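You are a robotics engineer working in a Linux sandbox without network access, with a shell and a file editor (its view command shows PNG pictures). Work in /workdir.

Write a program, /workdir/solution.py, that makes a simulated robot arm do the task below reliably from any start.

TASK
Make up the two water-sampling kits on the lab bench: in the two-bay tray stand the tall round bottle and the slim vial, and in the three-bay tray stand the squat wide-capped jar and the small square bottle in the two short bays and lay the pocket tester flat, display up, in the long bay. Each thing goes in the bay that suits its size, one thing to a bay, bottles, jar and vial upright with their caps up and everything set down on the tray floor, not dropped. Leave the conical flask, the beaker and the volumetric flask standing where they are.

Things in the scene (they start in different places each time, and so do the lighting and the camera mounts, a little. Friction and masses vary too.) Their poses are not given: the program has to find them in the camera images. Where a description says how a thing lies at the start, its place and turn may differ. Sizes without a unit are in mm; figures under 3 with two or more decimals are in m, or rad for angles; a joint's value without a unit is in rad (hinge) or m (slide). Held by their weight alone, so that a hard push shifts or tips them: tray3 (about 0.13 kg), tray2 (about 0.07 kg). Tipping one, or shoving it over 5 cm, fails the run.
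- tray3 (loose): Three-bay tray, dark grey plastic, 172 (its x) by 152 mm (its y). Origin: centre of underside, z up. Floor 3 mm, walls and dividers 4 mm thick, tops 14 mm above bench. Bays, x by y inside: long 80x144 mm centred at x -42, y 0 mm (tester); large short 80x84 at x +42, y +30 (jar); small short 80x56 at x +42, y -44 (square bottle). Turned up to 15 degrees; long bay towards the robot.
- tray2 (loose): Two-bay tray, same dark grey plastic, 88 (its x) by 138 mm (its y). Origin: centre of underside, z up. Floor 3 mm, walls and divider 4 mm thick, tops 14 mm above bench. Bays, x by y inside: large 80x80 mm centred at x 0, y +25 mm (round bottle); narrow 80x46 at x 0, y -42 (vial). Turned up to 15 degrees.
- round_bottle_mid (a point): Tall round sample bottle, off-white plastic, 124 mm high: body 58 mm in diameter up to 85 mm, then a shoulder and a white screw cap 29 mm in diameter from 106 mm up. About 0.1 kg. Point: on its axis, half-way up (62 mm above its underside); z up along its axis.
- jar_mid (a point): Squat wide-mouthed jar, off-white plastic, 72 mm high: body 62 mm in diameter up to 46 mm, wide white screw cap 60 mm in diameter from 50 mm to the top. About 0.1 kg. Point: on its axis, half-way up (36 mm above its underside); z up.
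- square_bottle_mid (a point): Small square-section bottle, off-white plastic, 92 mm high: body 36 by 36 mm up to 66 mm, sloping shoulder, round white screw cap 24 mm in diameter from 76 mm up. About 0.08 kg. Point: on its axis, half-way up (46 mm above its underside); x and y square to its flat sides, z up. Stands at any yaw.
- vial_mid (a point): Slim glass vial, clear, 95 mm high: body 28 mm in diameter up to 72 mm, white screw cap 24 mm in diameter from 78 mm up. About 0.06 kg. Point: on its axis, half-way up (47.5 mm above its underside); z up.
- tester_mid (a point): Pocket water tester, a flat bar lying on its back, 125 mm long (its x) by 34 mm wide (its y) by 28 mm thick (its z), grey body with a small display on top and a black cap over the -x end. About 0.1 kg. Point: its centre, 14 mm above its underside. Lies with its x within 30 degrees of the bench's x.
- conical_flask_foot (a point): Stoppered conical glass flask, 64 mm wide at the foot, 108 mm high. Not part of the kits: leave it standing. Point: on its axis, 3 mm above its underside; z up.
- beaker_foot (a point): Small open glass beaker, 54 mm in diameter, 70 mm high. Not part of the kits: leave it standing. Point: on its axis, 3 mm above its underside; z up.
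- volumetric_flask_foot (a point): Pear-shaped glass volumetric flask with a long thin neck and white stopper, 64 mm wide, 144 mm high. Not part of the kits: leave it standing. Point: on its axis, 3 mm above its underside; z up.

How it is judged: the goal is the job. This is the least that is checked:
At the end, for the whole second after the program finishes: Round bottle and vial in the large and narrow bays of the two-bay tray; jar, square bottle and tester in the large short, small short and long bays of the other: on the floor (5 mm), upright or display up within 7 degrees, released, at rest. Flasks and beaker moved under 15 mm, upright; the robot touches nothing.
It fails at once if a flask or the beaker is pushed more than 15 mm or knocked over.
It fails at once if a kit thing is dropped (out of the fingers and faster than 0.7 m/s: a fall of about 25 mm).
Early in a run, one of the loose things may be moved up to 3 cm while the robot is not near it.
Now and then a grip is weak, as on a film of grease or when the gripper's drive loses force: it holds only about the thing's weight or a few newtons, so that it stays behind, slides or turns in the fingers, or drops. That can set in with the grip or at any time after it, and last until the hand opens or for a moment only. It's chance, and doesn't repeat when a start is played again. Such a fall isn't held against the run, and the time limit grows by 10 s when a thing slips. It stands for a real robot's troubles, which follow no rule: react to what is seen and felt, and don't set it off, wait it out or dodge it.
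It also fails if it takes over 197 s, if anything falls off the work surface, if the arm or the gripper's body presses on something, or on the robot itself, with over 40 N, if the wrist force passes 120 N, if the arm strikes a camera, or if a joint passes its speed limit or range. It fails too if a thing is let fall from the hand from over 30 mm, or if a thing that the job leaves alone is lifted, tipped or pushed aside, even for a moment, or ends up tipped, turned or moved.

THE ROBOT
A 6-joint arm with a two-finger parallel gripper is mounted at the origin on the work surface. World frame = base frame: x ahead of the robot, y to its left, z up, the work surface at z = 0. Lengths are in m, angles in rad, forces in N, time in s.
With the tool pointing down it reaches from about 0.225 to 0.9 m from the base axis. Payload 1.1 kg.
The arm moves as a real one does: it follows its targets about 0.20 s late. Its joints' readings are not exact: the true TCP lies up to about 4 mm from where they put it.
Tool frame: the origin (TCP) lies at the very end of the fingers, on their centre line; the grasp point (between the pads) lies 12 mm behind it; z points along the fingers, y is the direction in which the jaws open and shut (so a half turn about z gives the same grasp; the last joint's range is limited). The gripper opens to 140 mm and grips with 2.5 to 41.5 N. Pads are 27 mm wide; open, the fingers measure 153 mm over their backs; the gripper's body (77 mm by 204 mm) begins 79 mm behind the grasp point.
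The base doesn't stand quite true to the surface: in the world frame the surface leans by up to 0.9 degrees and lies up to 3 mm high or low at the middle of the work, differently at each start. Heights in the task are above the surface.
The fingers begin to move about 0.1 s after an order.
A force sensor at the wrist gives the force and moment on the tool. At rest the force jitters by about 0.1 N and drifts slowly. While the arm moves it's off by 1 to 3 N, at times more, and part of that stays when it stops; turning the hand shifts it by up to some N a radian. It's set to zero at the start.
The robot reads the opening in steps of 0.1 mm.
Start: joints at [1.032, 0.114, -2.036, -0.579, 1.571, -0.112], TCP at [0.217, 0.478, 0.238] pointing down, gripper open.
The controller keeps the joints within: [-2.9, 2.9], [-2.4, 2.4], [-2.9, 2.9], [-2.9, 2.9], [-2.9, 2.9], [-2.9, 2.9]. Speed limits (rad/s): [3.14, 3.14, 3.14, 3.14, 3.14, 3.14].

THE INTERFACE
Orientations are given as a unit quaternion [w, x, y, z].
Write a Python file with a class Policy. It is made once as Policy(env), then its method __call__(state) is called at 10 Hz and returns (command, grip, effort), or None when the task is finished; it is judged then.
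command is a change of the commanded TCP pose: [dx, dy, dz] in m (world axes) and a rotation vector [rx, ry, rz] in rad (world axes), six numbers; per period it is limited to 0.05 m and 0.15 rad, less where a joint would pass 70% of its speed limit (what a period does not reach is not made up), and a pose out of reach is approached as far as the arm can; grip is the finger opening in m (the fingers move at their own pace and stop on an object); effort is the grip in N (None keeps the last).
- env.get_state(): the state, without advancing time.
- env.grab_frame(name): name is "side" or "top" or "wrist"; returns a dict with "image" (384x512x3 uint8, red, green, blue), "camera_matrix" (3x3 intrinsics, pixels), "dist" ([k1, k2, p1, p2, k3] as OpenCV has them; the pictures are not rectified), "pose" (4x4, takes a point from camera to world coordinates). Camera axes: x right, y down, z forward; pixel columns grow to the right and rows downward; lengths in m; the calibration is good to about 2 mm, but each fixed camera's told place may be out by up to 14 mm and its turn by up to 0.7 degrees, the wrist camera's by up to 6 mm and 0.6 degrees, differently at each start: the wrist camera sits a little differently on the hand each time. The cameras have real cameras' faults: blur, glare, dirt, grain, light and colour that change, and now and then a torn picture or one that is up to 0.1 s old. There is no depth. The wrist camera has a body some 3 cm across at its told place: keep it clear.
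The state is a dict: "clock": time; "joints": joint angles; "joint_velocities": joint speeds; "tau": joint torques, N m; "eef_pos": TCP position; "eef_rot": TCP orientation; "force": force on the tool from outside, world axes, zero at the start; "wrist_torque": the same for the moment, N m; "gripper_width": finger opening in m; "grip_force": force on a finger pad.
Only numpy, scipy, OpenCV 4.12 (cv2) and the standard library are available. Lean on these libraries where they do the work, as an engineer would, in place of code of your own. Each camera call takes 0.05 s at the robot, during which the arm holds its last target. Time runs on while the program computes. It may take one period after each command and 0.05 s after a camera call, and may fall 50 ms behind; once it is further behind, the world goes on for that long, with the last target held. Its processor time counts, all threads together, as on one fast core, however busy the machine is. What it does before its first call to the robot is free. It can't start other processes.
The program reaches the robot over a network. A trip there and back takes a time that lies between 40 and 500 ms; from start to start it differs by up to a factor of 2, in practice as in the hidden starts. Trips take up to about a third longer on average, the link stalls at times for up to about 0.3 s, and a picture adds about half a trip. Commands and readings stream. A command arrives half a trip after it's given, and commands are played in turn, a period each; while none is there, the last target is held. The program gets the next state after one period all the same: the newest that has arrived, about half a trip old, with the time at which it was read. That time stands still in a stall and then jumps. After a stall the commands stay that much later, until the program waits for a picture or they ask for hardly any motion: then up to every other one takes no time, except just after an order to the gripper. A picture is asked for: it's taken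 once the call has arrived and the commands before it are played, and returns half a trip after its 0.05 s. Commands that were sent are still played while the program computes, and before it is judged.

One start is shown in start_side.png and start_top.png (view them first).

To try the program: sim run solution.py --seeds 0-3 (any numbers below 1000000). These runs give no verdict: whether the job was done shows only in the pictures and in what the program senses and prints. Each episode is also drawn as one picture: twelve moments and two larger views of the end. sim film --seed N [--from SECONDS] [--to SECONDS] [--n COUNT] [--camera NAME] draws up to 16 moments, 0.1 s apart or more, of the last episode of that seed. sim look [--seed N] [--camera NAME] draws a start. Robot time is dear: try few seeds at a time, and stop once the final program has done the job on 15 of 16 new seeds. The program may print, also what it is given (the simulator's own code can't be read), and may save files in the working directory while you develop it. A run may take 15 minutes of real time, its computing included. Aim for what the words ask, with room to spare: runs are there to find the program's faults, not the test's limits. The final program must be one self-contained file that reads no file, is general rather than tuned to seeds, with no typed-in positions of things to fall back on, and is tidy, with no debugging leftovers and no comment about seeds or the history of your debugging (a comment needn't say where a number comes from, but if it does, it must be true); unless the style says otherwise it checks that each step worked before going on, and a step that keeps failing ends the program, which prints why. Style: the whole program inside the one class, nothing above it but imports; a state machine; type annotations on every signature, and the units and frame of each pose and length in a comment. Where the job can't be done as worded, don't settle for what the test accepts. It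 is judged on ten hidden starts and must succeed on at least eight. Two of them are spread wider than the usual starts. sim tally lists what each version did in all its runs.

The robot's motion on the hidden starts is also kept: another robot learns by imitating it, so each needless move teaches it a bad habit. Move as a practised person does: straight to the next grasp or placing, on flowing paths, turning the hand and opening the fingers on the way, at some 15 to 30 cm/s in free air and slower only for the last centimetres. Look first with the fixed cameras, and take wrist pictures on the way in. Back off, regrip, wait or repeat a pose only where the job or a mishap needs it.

View /workdir/start_side.png

View /workdir/start_top.png

```bash
cd /workdir; ls -la; sim --help; sim run --help; sim look --help; sim film --help; nproc; python3 -V
```

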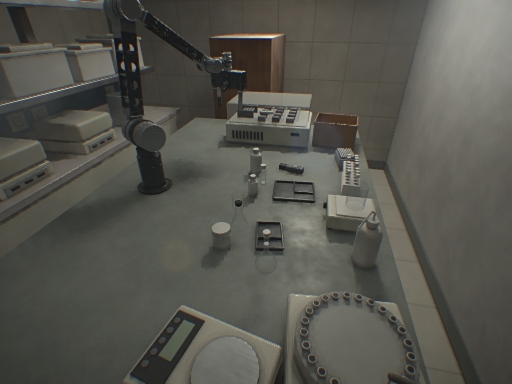

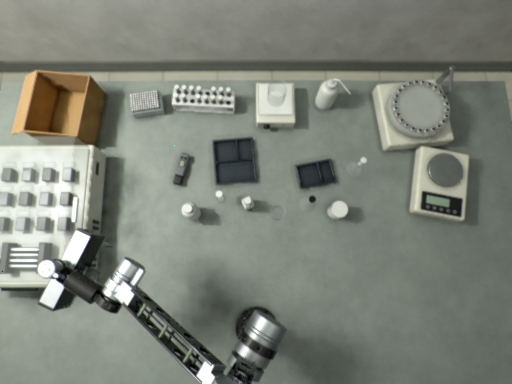

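```text
total 468
drwxr-xr-x  3 agent agent   4096 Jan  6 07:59 .
drwxr-xr-x 23 root  root    4096 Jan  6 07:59 ..
drwxr-xr-x  2 agent agent   4096 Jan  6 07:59 pics
-rw-r--r--  1 agent agent 226723 Jan  1  1970 start_side.png
-rw-r--r--  1 agent agent 236623 Jan  1  1970 start_top.png
usage: sim [-h] {run,look,film,tally} ...

positional arguments:
  {run,look,film,tally}

options:
  -h, --help            show this help message and exit
usage: sim run [-h] [--seeds SEEDS] [--film] program

positional arguments:
  program

options:
  -h, --help     show this help message and exit
  --seeds SEEDS
  --film
usage: sim look [-h] [--seed SEED] [--camera CAMERA]

options:
  -h, --help       show this help message and exit
  --seed SEED
  --camera CAMERA
usage: sim film [-h] [--seed SEED] [--from START] [--to STOP] [--n N]
                [--camera CAMERA]

options:
  -h, --help       show this help message and exit
  --seed SEED
  --from START
  --to STOP
  --n N
  --camera CAMERA
4
Python 3.13.15
```

```bash
cd /workdir; sim look --seed 1; sim look --seed 1 --camera wrist;  sim look --seed 2 --camera top; ls pics; sim tally; python3 -c "import cv2,scipy,numpy;print(cv2.__version__,scipy.__version__,numpy.__version__)"; pip list 2>/dev/null
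```

```text
picture: /workdir/pics/look_1.png
picture: /workdir/pics/look_2.png
picture: /workdir/pics/look_3.png
look_1.png
look_2.png
look_3.png
no runs yet
4.12.0 1.16.1 2.3.5
```

View /workdir/pics/look_1.png

View /workdir/pics/look_2.png

View /workdir/pics/look_3.png

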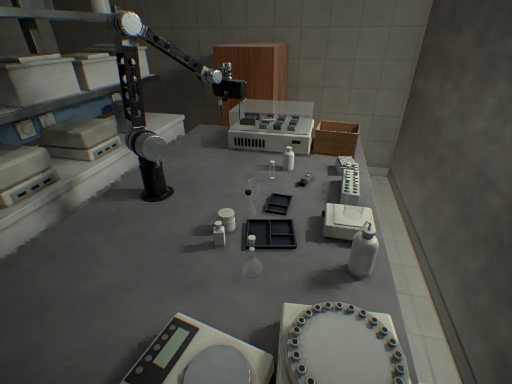

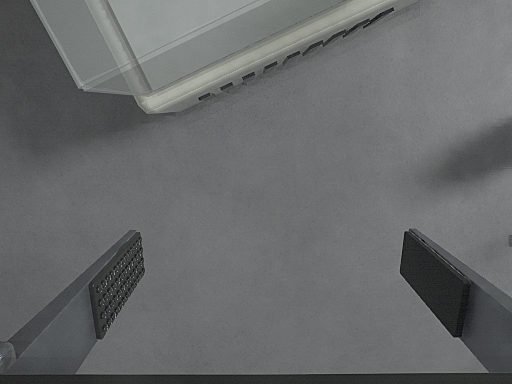

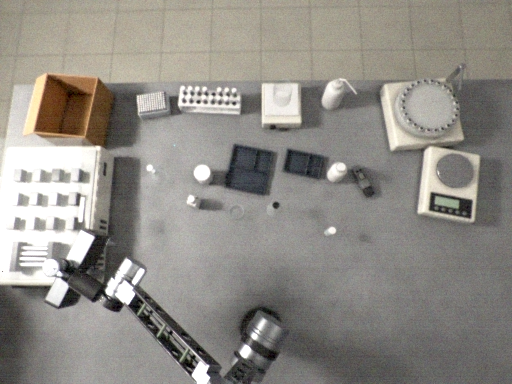

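```bash
cd /workdir; mkdir -p data; cat > cap.py <<'E'
import numpy as np, pickle, time, os
class Policy:
    def __init__(self, env):
        self.env=env
    def __call__(self, s):
        fr=[]
        for n in ["top","side","top","side","top","side","wrist"]:
            f=self.env.grab_frame(n); f=dict(f); f['name']=n; f['t']=self.env.get_state()['clock']; fr.append(f)
        k=len(os.listdir('data'))
        pickle.dump((s,fr),open('data/s%d_%d.pkl'%(k,int(fr[0]['image'].sum())),'wb'))
        print(k,[round(f['t'],2) for f in fr])
        if k==0:
            print(s)
            for f in fr[:2]+fr[-1:]:
                print({a:b for a,b in f.items() if a!='image'})
        return None
E
time sim run cap.py --seeds 0-0; ls data pics
```

```text
seed 0: ran (2.61 s)
  peaks (forces smoothed over 0.04 s; joint_speed as a share of its limit): {'wrist_N': 0.02, 'joint_speed': 0.0}
  printed:
    0 [0.14, 0.33, 0.52, 0.69, 0.89, 1.07, 1.27]
    {'clock': 0.0, 'joints': array([ 1.0319938 ,  0.11381077, -2.03571785, -0.57775127,  1.57080887,
           -0.11202126]), 'joint_velocities': array([ 0.00100845, -0.00043988, -0.00223916, -0.00019163, -0.00171732,
           -0.00037593]), 'tau': array([ 1.38159861e-02, -1.46351266e+01,  1.11598092e+01, -2.21150952e+00,
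           -2.34904945e-02,  2.43927215e-02]), 'eef_pos': array([0.21720667, 0.47770899, 0.23831376]), 'eef_rot': array([ 2.12135233e-04,  8.40815852e-01,  5.41321035e-01, -4.42309317e-04]), 'force': array([0., 0., 0.]), 'wrist_torque': array([-8.82271168e-05, -1.24138372e-03,  7.50925922e-04]), 'grip_force': 0.0, 'gripper_width': 0.139644}
    {'camera_matrix': array([[347.288,   0.   , 252.364],
           [  0.   , 346.856, 193.084],
           [  0.   ,   0.   ,   1.   ]]), 'dist': array([-0.05518,  0.06231, -0.00017,  0.00153, -0.02112]), 'pose': array([[ 0.00517045, -0.98154398,  0.19116663,  0.24667827],
           [-0.99995593, -0.0035769 ,  0.00868006, -0.00727737],
           [-0.00783607, -0.19120309, -0.98151922,  1.33099311],
           [ 0.        ,  0.        ,  0.        ,  1.        ]]), 'name': 'top', 't': 0.1417}
    {'camera_matrix': array([[277.584     ,   0.        , 257.54266667],
           [  0.        , 277.584     , 188.236     ],
           [  0.        ,   0.        ,   1.        ]]), 'dist': array([0., 0., 0., 0., 0.]), 'pose': array([[ 0.97988369,  0.08673957, -0.17973372,  0.69509929],
           [ 0.19895206, -0.49535848,  0.84559923, -0.97057192],
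           [-0.01568571, -0.86434728, -0.50265071,  0.64769402],
           [ 0.        ,  0.        ,  0.        ,  1.        ]]), 'name': 'side', 't': 0.325}
    {'camera_matrix': array([[345.648,   0.   , 257.012],
           [  0.   , 345.208, 194.036],
           [  0.   ,   0.   ,   1.   ]]), 'dist': array([-0.05527,  0.06271, -0.00089,  0.00088, -0.02046]), 'pose': array([[ 9.10198187e-01, -3.99623242e-01, -1.08814177e-01,
             2.37260924e-01],
           [-4.14172476e-01, -8.77810724e-01, -2.40643912e-01,
             5.53851819e-01],
           [ 6.48649195e-04,  2.64101489e-01, -9.64494677e-01,
             4.11723423e-01],
           [ 0.00000000e+00,  0.00000000e+00,  0.00000000e+00,
             1.00000000e+00]]), 'name': 'wrist', 't': 1.2667}
1 run
data:
s0_94259121.pkl

pics:
look_1.png
look_2.png
look_3.png

real	0m3.540s
user	0m0.027s
sys	0m0.000s
```

```bash
cd /workdir; time sim run cap.py --seeds 1-23 | grep -v peaks | grep -v printed; ls data pics
```

```text
seed 1: ran (2.74 s)
    2 [0.16, 0.36, 0.57, 0.78, 0.98, 1.18, 1.39]
seed 2: ran (3.03 s)
    1 [0.17, 0.42, 0.68, 0.92, 1.17, 1.41, 1.66]
seed 3: ran (2.87 s)
    4 [0.17, 0.39, 0.61, 0.83, 1.06, 1.28, 1.51]
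seed 4: ran (2.58 s)
    3 [0.14, 0.33, 0.51, 0.69, 0.88, 1.05, 1.23]
seed 5: ran (2.52 s)
    6 [0.13, 0.31, 0.47, 0.65, 0.82, 1.0, 1.18]
seed 6: ran (2.91 s)
    5 [0.17, 0.4, 0.62, 0.85, 1.08, 1.32, 1.55]
seed 7: ran (2.67 s)
    7 [0.15, 0.34, 0.53, 0.73, 0.93, 1.12, 1.32]
seed 8: ran (2.97 s)
    8 [0.18, 0.42, 0.65, 0.89, 1.12, 1.36, 1.61]
seed 9: ran (3.11 s)
    11 [0.18, 0.44, 0.71, 0.97, 1.23, 1.48, 1.74]
seed 10: ran (2.65 s)
    9 [0.14, 0.34, 0.53, 0.72, 0.93, 1.11, 1.3]
seed 11: ran (2.93 s)
    10 [0.17, 0.41, 0.64, 0.88, 1.11, 1.33, 1.56]
seed 12: ran (2.61 s)
    12 [0.14, 0.33, 0.52, 0.71, 0.89, 1.07, 1.27]
seed 13: ran (2.67 s)
    13 [0.15, 0.34, 0.53, 0.73, 0.93, 1.12, 1.32]
seed 14: ran (3.22 s)
    15 [0.2, 0.47, 0.75, 1.02, 1.29, 1.57, 1.84]
seed 15: ran (2.51 s)
    14 [0.13, 0.31, 0.47, 0.65, 0.82, 1.0, 1.17]
seed 16: ran (3.16 s)
    16 [0.2, 0.47, 0.73, 1.0, 1.26, 1.52, 1.79]
seed 17: ran (2.83 s)
    17 [0.17, 0.39, 0.61, 0.83, 1.04, 1.26, 1.48]
seed 18: ran (2.88 s)
    18 [0.17, 0.39, 0.62, 0.84, 1.07, 1.29, 1.52]
seed 19: ran (2.82 s)
    19 [0.16, 0.38, 0.6, 0.82, 1.03, 1.24, 1.47]
seed 20: ran (3.02 s)
    20 [0.18, 0.42, 0.67, 0.91, 1.16, 1.4, 1.65]
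seed 21: ran (2.51 s)
    21 [0.13, 0.3, 0.47, 0.65, 0.82, 0.99, 1.17]
seed 22: ran (2.8 s)
    22 [0.17, 0.38, 0.58, 0.8, 1.02, 1.23, 1.45]
seed 23: ran (2.94 s)
    23 [0.17, 0.41, 0.64, 0.88, 1.12, 1.34, 1.58]
23 run
data:
s0_94259121.pkl
s10_136312829.pkl
s11_131080570.pkl
s12_96223025.pkl
s13_75239706.pkl
s14_82814171.pkl
s15_93817476.pkl
s16_93068848.pkl
s17_97135004.pkl
s18_124205307.pkl
s19_82520056.pkl
s1_82596094.pkl
s20_93227216.pkl
s21_85891413.pkl
s22_93298278.pkl
s23_82849397.pkl
s2_96574738.pkl
s3_80653299.pkl
s4_86333306.pkl
s5_91826031.pkl
s6_108206461.pkl
s7_90766390.pkl
s8_79022276.pkl
s9_97221647.pkl

pics:
look_1.png
look_2.png
look_3.png

real	0m33.146s
user	0m0.030s
sys	0m0.004s
```

```bash
cd /workdir; python3 - <<'E'
import os,glob
m={1:2,2:1,3:4,4:3,5:6,6:5,9:10,10:11,11:9,14:15,15:14}
for f in glob.glob('data/s*_*.pkl'):
    k=int(f.split('/s')[1].split('_')[0]); os.rename(f,'data/seed%d.pkl'%m.get(k,k))
E
cat > ortho.py <<'E'
import pickle,numpy as np,cv2
def proj(f,P):
    T=np.linalg.inv(f['pose']);Q=P@T[:3,:3].T+T[:3,3]
    x=Q[...,0]/Q[...,2];y=Q[...,1]/Q[...,2];k1,k2,p1,p2,k3=f['dist'];r=x*x+y*y
    d=1+k1*r+k2*r*r+k3*r**3
    u=x*d+2*p1*x*y+p2*(r+2*x*x);v=y*d+p1*(r+2*y*y)+2*p2*x*y
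    K=f['camera_matrix'];return np.stack([K[0,0]*u+K[0,2],K[1,1]*v+K[1,2]],-1)
def ortho(f,img,z=0,res=.002):
    X,Y=np.meshgrid(np.arange(.85,.25,-res),np.arange(.5,-.5,-res),indexing='ij')
    uv=proj(f,np.stack([X,Y,X*0+z],-1)).astype(np.float32)
    return cv2.remap(img,uv[...,0],uv[...,1],cv2.INTER_CUBIC)
if __name__=='__main__':
  for g in range(2):
    ims=[]
    for s in range(g*12,g*12+12):
        st,fr=pickle.load(open(f'data/seed{s}.pkl','rb'))
        o=ortho(fr[0],fr[0]['image']); cv2.putText(o,str(s),(5,20),0,.7,(255,0,0),2)
        ims.append(o)
    cv2.imwrite(f'pics/o{g}.png',np.vstack([np.hstack(ims[i*3:i*3+3]) for i in range(4)])[...,::-1])
E
python3 ortho.py
```

View /workdir/pics/o0.png

View /workdir/pics/o1.png

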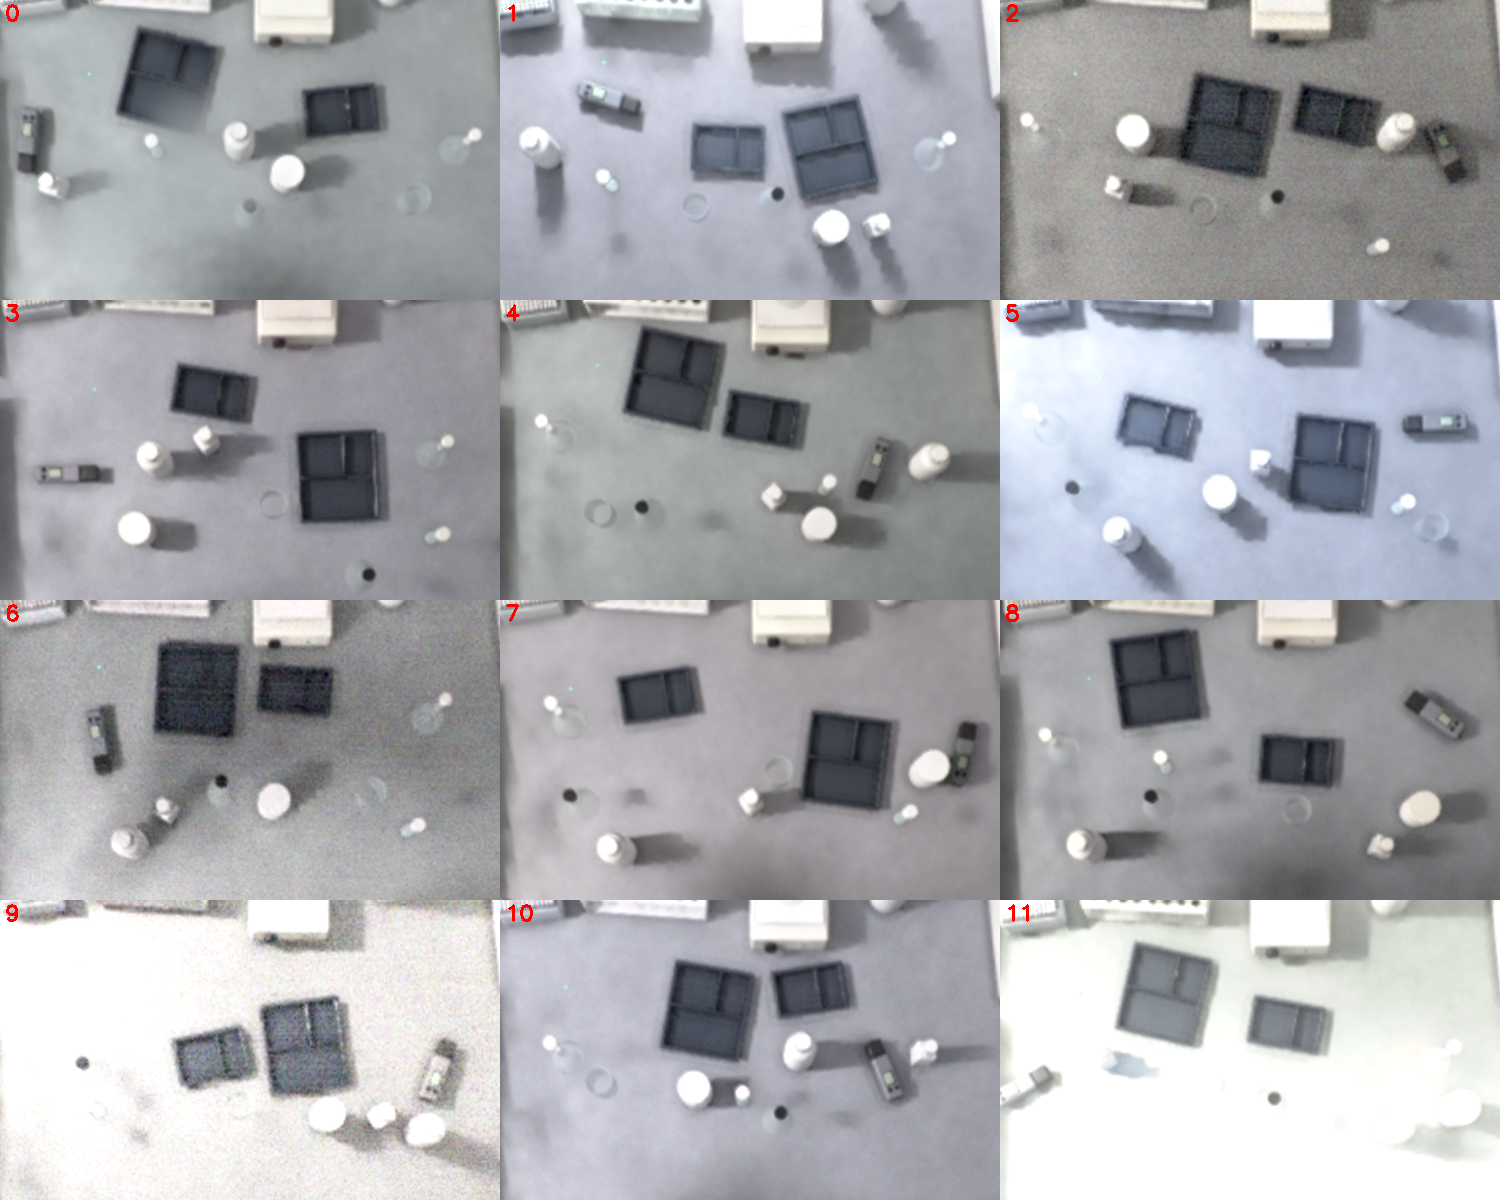

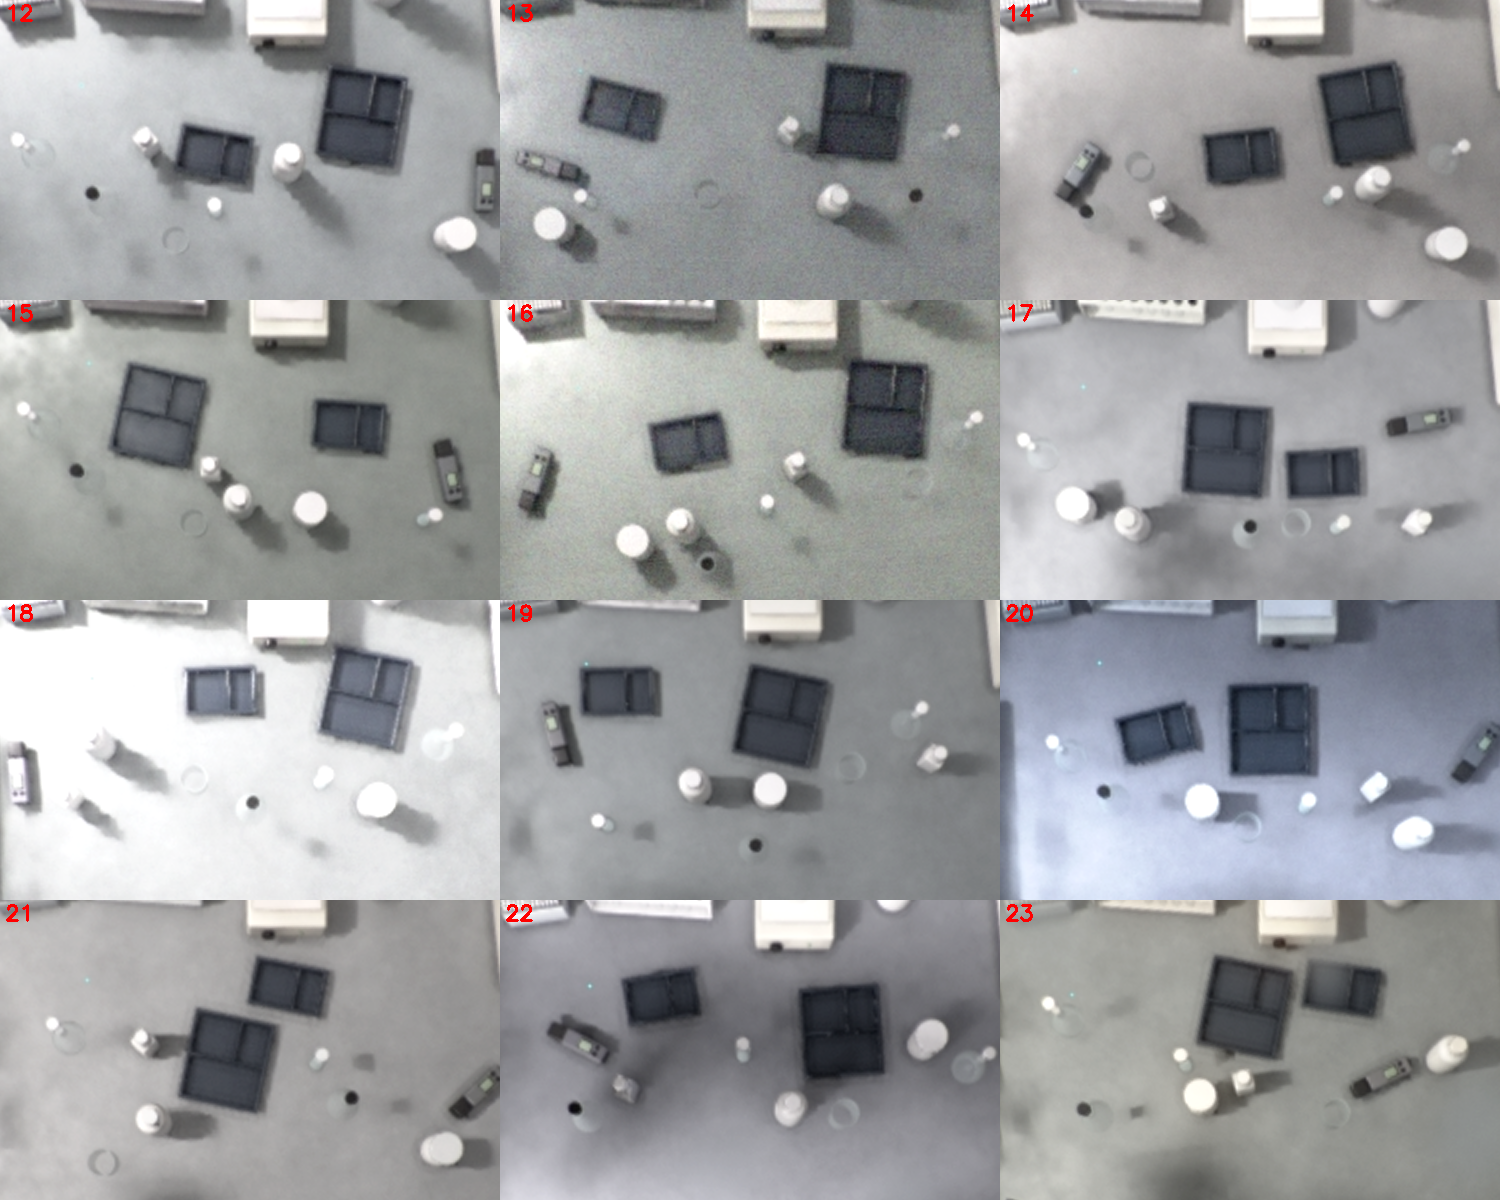

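```bash
cd /workdir; python3 - <<'E'
import pickle,numpy as np,cv2
for g in range(2):
    ims=[]
    for s in range(g*12,g*12+12):
        st,fr=pickle.load(open(f'data/seed{s}.pkl','rb'))
        o=cv2.resize(fr[1]['image'][120:310,170:370],None,fx=2.4,fy=2.4,interpolation=cv2.INTER_CUBIC); cv2.putText(o,str(s),(5,20),0,.7,(255,0,0),2)
        ims.append(o)
        print(s,[ (np.round(f['pose'][:3,3],3).tolist(),round(f['camera_matrix'][0,0])) for f in fr[:2]+fr[-1:]],[int(f['image'].mean()) for f in fr])
    cv2.imwrite(f'pics/o{g}.png',np.vstack([np.hstack(ims[i*4:i*4+4]) for i in range(3)])[...,::-1])
E
```

View /workdir/pics/o0.png

View /workdir/pics/o1.png

```text
0 [([0.247, -0.007, 1.331], 347), ([0.695, -0.971, 0.648], 278), ([0.237, 0.554, 0.412], 346)] [159, 103, 159, 103, 159, 103, 199]
1 [([0.252, 0.029, 1.307], 347), ([0.72, -0.968, 0.648], 278), ([0.237, 0.554, 0.411], 346)] [163, 73, 165, 73, 165, 73, 105]
2 [([0.237, -0.019, 1.313], 347), ([0.697, -0.959, 0.649], 278), ([0.237, 0.554, 0.411], 346)] [140, 101, 140, 101, 140, 101, 141]
3 [([0.249, -0.014, 1.339], 347), ([0.703, -0.95, 0.647], 278), ([0.237, 0.554, 0.412], 346)] [146, 48, 148, 48, 145, 48, 120]
4 [([0.266, 0.001, 1.329], 347), ([0.694, -0.958, 0.652], 278), ([0.237, 0.554, 0.411], 346)] [136, 42, 135, 42, 136, 42, 138]
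5 [([0.244, -0.013, 1.333], 347), ([0.697, -0.978, 0.659], 278), ([0.237, 0.554, 0.411], 346)] [183, 158, 185, 158, 181, 158, 98]
6 [([0.246, 0.007, 1.312], 347), ([0.7, -0.936, 0.644], 278), ([0.237, 0.554, 0.411], 346)] [155, 116, 155, 117, 154, 118, 143]
7 [([0.209, -0.014, 1.314], 347), ([0.681, -0.974, 0.643], 278), ([0.237, 0.554, 0.411], 346)] [153, 131, 150, 131, 153, 131, 129]
8 [([0.247, 0.016, 1.346], 347), ([0.721, -0.951, 0.653], 278), ([0.237, 0.554, 0.411], 346)] [133, 109, 135, 109, 137, 109, 138]
9 [([0.273, 0.011, 1.326], 347), ([0.692, -0.938, 0.651], 278), ([0.237, 0.554, 0.411], 346)] [222, 100, 220, 100, 221, 100, 137]
10 [([0.25, -0.015, 1.33], 347), ([0.712, -0.939, 0.645], 278), ([0.237, 0.554, 0.411], 346)] [164, 41, 167, 41, 165, 40, 146]
11 [([0.239, 0.012, 1.337], 347), ([0.711, -0.977, 0.67], 278), ([0.237, 0.554, 0.411], 346)] [231, 95, 233, 98, 228, 99, 144]
12 [([0.231, 0.028, 1.309], 347), ([0.703, -0.935, 0.684], 278), ([0.237, 0.554, 0.411], 346)] [163, 70, 163, 70, 164, 70, 98]
13 [([0.276, 0.012, 1.342], 347), ([0.724, -0.967, 0.661], 278), ([0.237, 0.554, 0.412], 346)] [127, 38, 128, 38, 129, 38, 133]
14 [([0.259, 0.034, 1.315], 347), ([0.683, -0.97, 0.67], 278), ([0.237, 0.554, 0.412], 346)] [159, 149, 152, 149, 155, 149, 133]
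15 [([0.27, -0.024, 1.334], 347), ([0.713, -0.965, 0.637], 278), ([0.237, 0.554, 0.412], 346)] [140, 82, 142, 81, 141, 81, 142]
16 [([0.224, 0.012, 1.31], 347), ([0.692, -0.944, 0.648], 278), ([0.237, 0.554, 0.411], 346)] [157, 118, 160, 117, 157, 118, 129]
17 [([0.235, 0.02, 1.335], 347), ([0.707, -0.967, 0.631], 278), ([0.237, 0.554, 0.412], 346)] [164, 97, 166, 97, 164, 97, 106]
18 [([0.257, 0.006, 1.317], 347), ([0.686, -0.957, 0.64], 278), ([0.237, 0.554, 0.412], 346)] [210, 152, 210, 152, 210, 152, 108]
19 [([0.254, 0.0, 1.325], 347), ([0.701, -0.97, 0.649], 278), ([0.237, 0.554, 0.412], 346)] [139, 93, 140, 93, 142, 93, 108]
20 [([0.227, 0.034, 1.353], 347), ([0.698, -0.964, 0.644], 278), ([0.237, 0.554, 0.411], 346)] [158, 47, 167, 47, 165, 47, 109]
21 [([0.284, 0.027, 1.357], 347), ([0.698, -0.946, 0.629], 278), ([0.237, 0.554, 0.411], 346)] [145, 95, 147, 95, 147, 95, 100]
22 [([0.238, -0.003, 1.322], 347), ([0.7, -0.964, 0.657], 278), ([0.237, 0.554, 0.411], 346)] [158, 94, 150, 94, 160, 94, 103]
23 [([0.239, -0.007, 1.313], 347), ([0.717, -0.971, 0.66], 278), ([0.237, 0.554, 0.411], 346)] [140, 111, 139, 111, 139, 112, 185]
```

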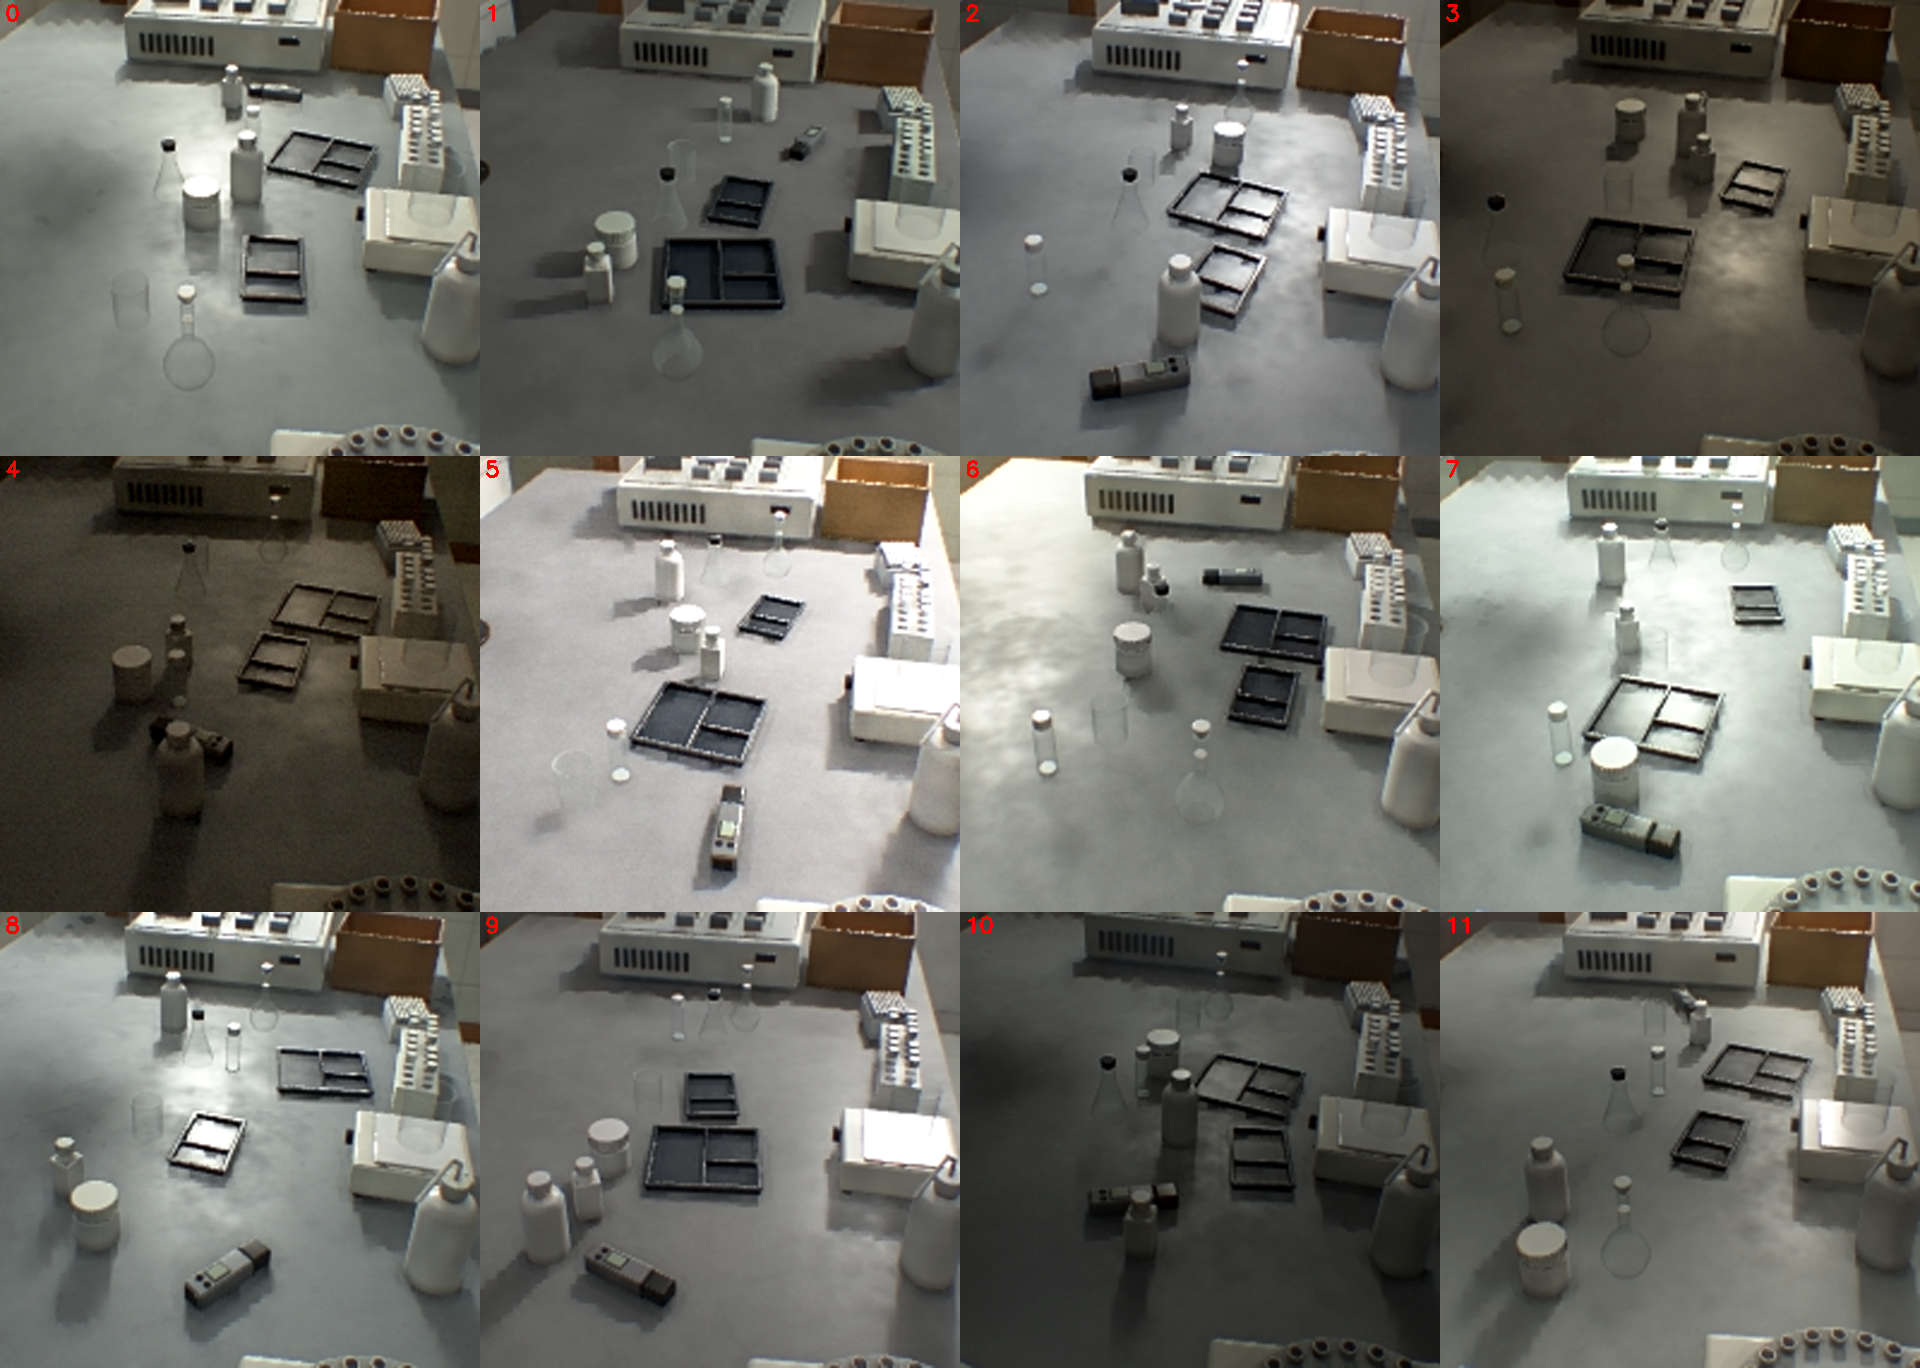

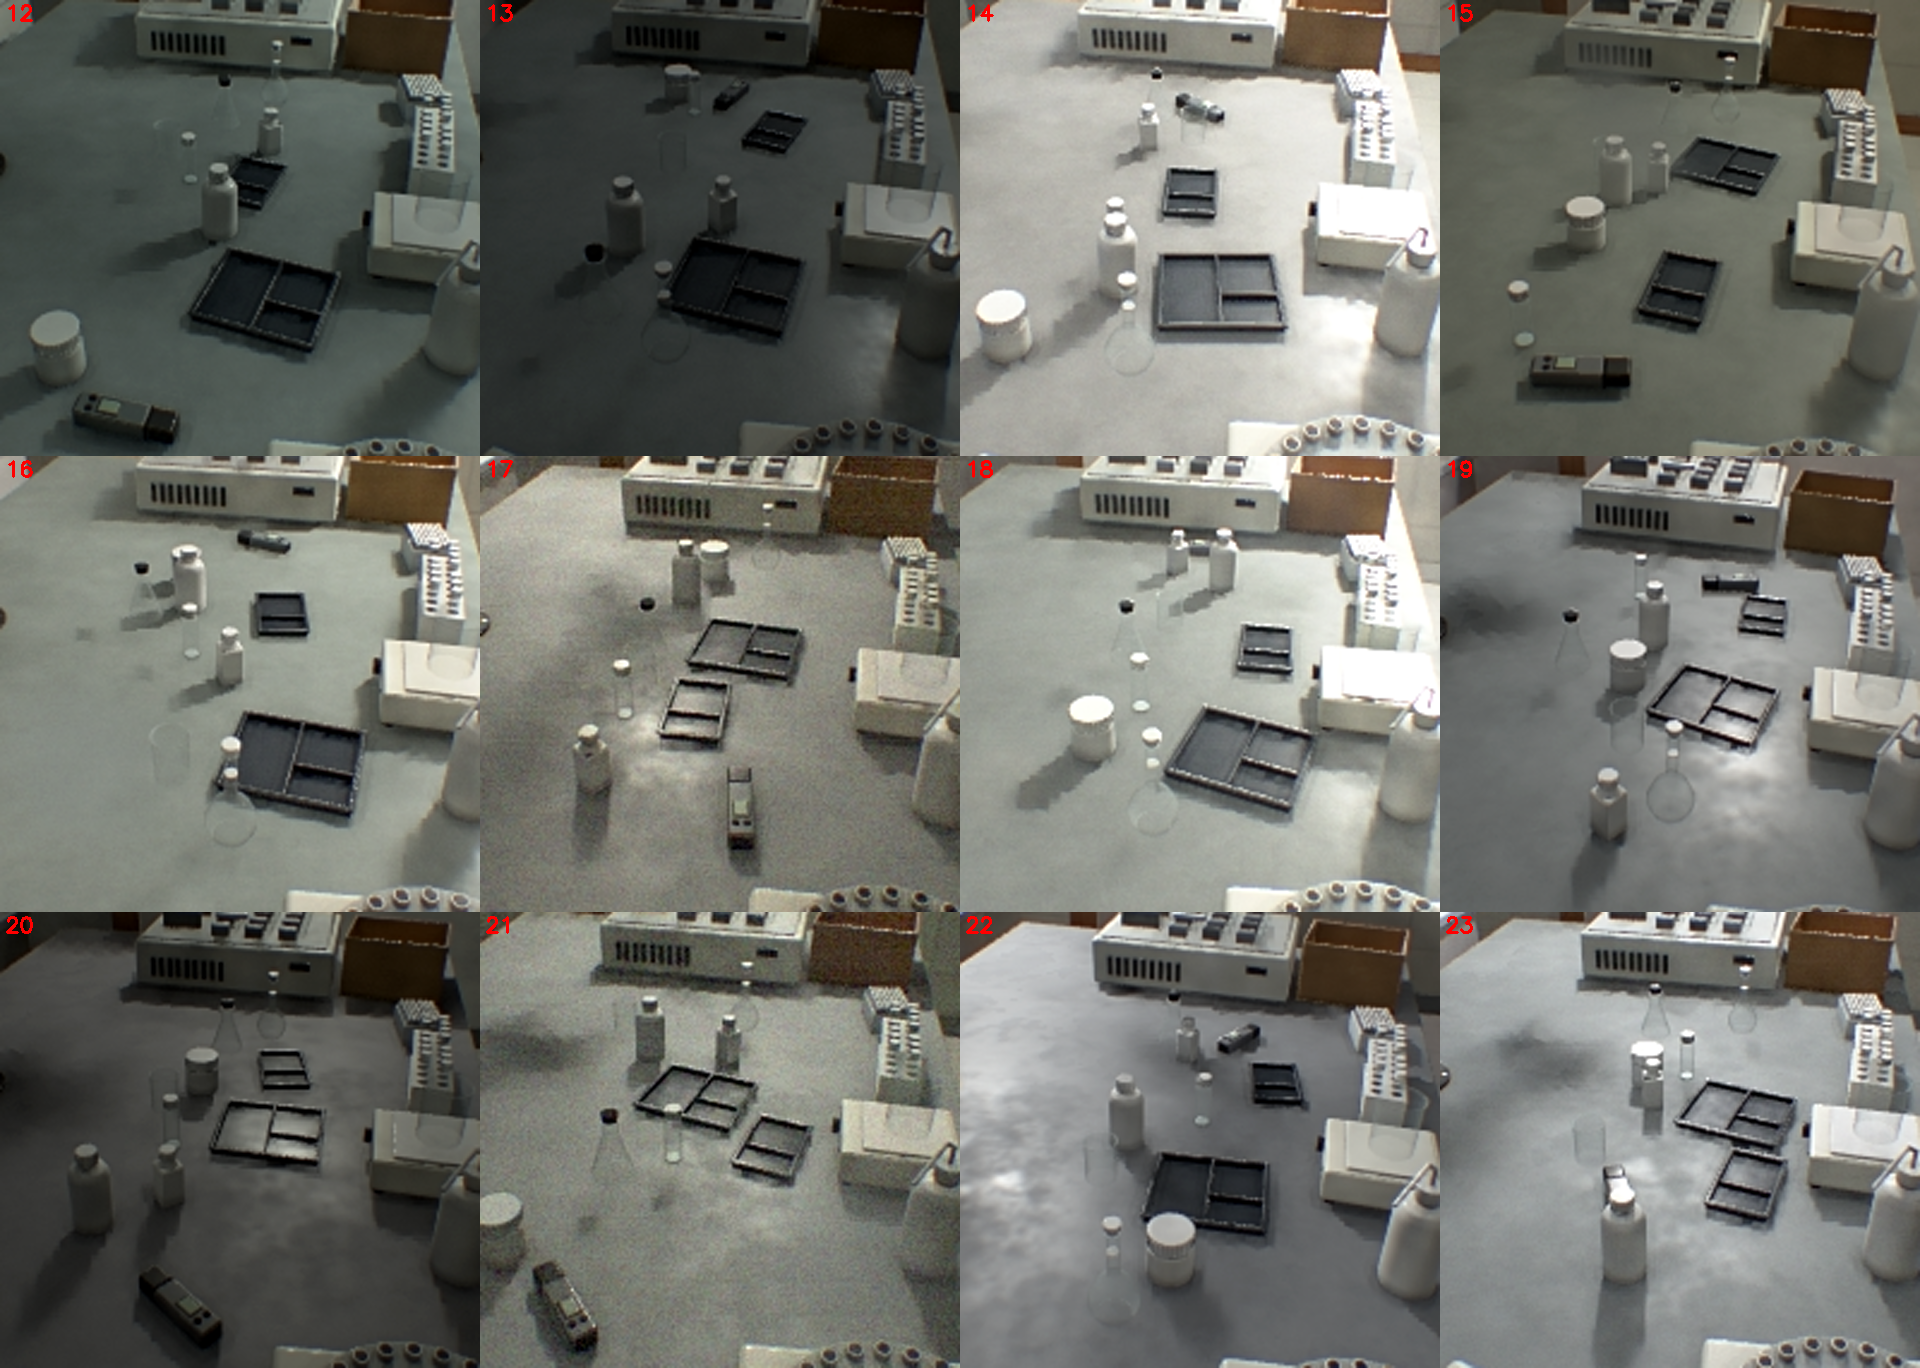

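```bash
cd /workdir; mkdir -p d2; cat > cap2.py <<'E'
import numpy as np, pickle, time, os
from scipy.spatial.transform import Rotation as Ro
class Policy:
    def __init__(self, env):
        self.env=env; self.g=self.run(); self.log=[]; self.fr=[]
    def grab(self,n):
        f=dict(self.env.grab_frame(n)); f['name']=n; f['s']=self.env.get_state(); self.fr.append(f)
    def move(self,p,yaw,w,v=.25):
        p=np.array(p);n=int(max(np.linalg.norm(p-self.p)/v,abs(yaw-self.yaw)/.9,.5)*10)+2
        u=np.linspace(0,1,n+1);s=np.diff(u*u*(3-2*u))
        d=p-self.p;dy=yaw-self.yaw
        for k in s:
            yield (np.r_[d*k,0,0,dy*k],w,20)
        self.p=p;self.yaw=yaw
        for i in range(2): yield (np.zeros(6),w,20)
    def run(self):
        s=self.s; self.p=s['eef_pos'].copy(); R=Ro.from_quat(s['eef_rot'],scalar_first=True).as_matrix(); self.yaw=np.arctan2(R[1,0],R[0,0])
        for n in ['top','side','top','side','wrist']: self.grab(n)
        for p,yaw,w in [((.50,.30,.28),.5,.14),((.58,.0,.28),0,.1),((.52,-.28,.28),-.4,.07),((.5,-.15,.19),-.9,.05)]:
            yield from self.move(p,yaw,w)
            self.grab('wrist')
        self.grab('side'); self.grab('top')
        pickle.dump((self.log,self.fr),open('d2/k%d.pkl'%int(self.fr[0]['image'].sum()),'wb'))
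    def __call__(self, s):
        self.s=s
        c=next(self.g,None); self.log.append((s,c)); return c
E
sim run cap2.py --seeds 0-2; ls d2 pics
```

```text
seed 0: ran (9.17 s)
  peaks (forces smoothed over 0.04 s; joint_speed as a share of its limit): {'wrist_N': 0.81, 'joint_speed': 0.38}
seed 1: ran (9.39 s)
  peaks (forces smoothed over 0.04 s; joint_speed as a share of its limit): {'wrist_N': 0.82, 'joint_speed': 0.38}
seed 2: ran (9.83 s)
  peaks (forces smoothed over 0.04 s; joint_speed as a share of its limit): {'wrist_N': 0.81, 'joint_speed': 0.38}
seed 0 drawn, picture: /workdir/pics/film_27_0.png
seed 1 drawn, picture: /workdir/pics/film_27_1.png
seed 2 drawn, picture: /workdir/pics/film_27_2.png
3 run
d2:
k82596094.pkl
k94259121.pkl
k96574738.pkl

pics:
film_27_0.png
film_27_1.png
film_27_2.png
look_1.png
look_2.png
look_3.png
o0.png
o1.png
```

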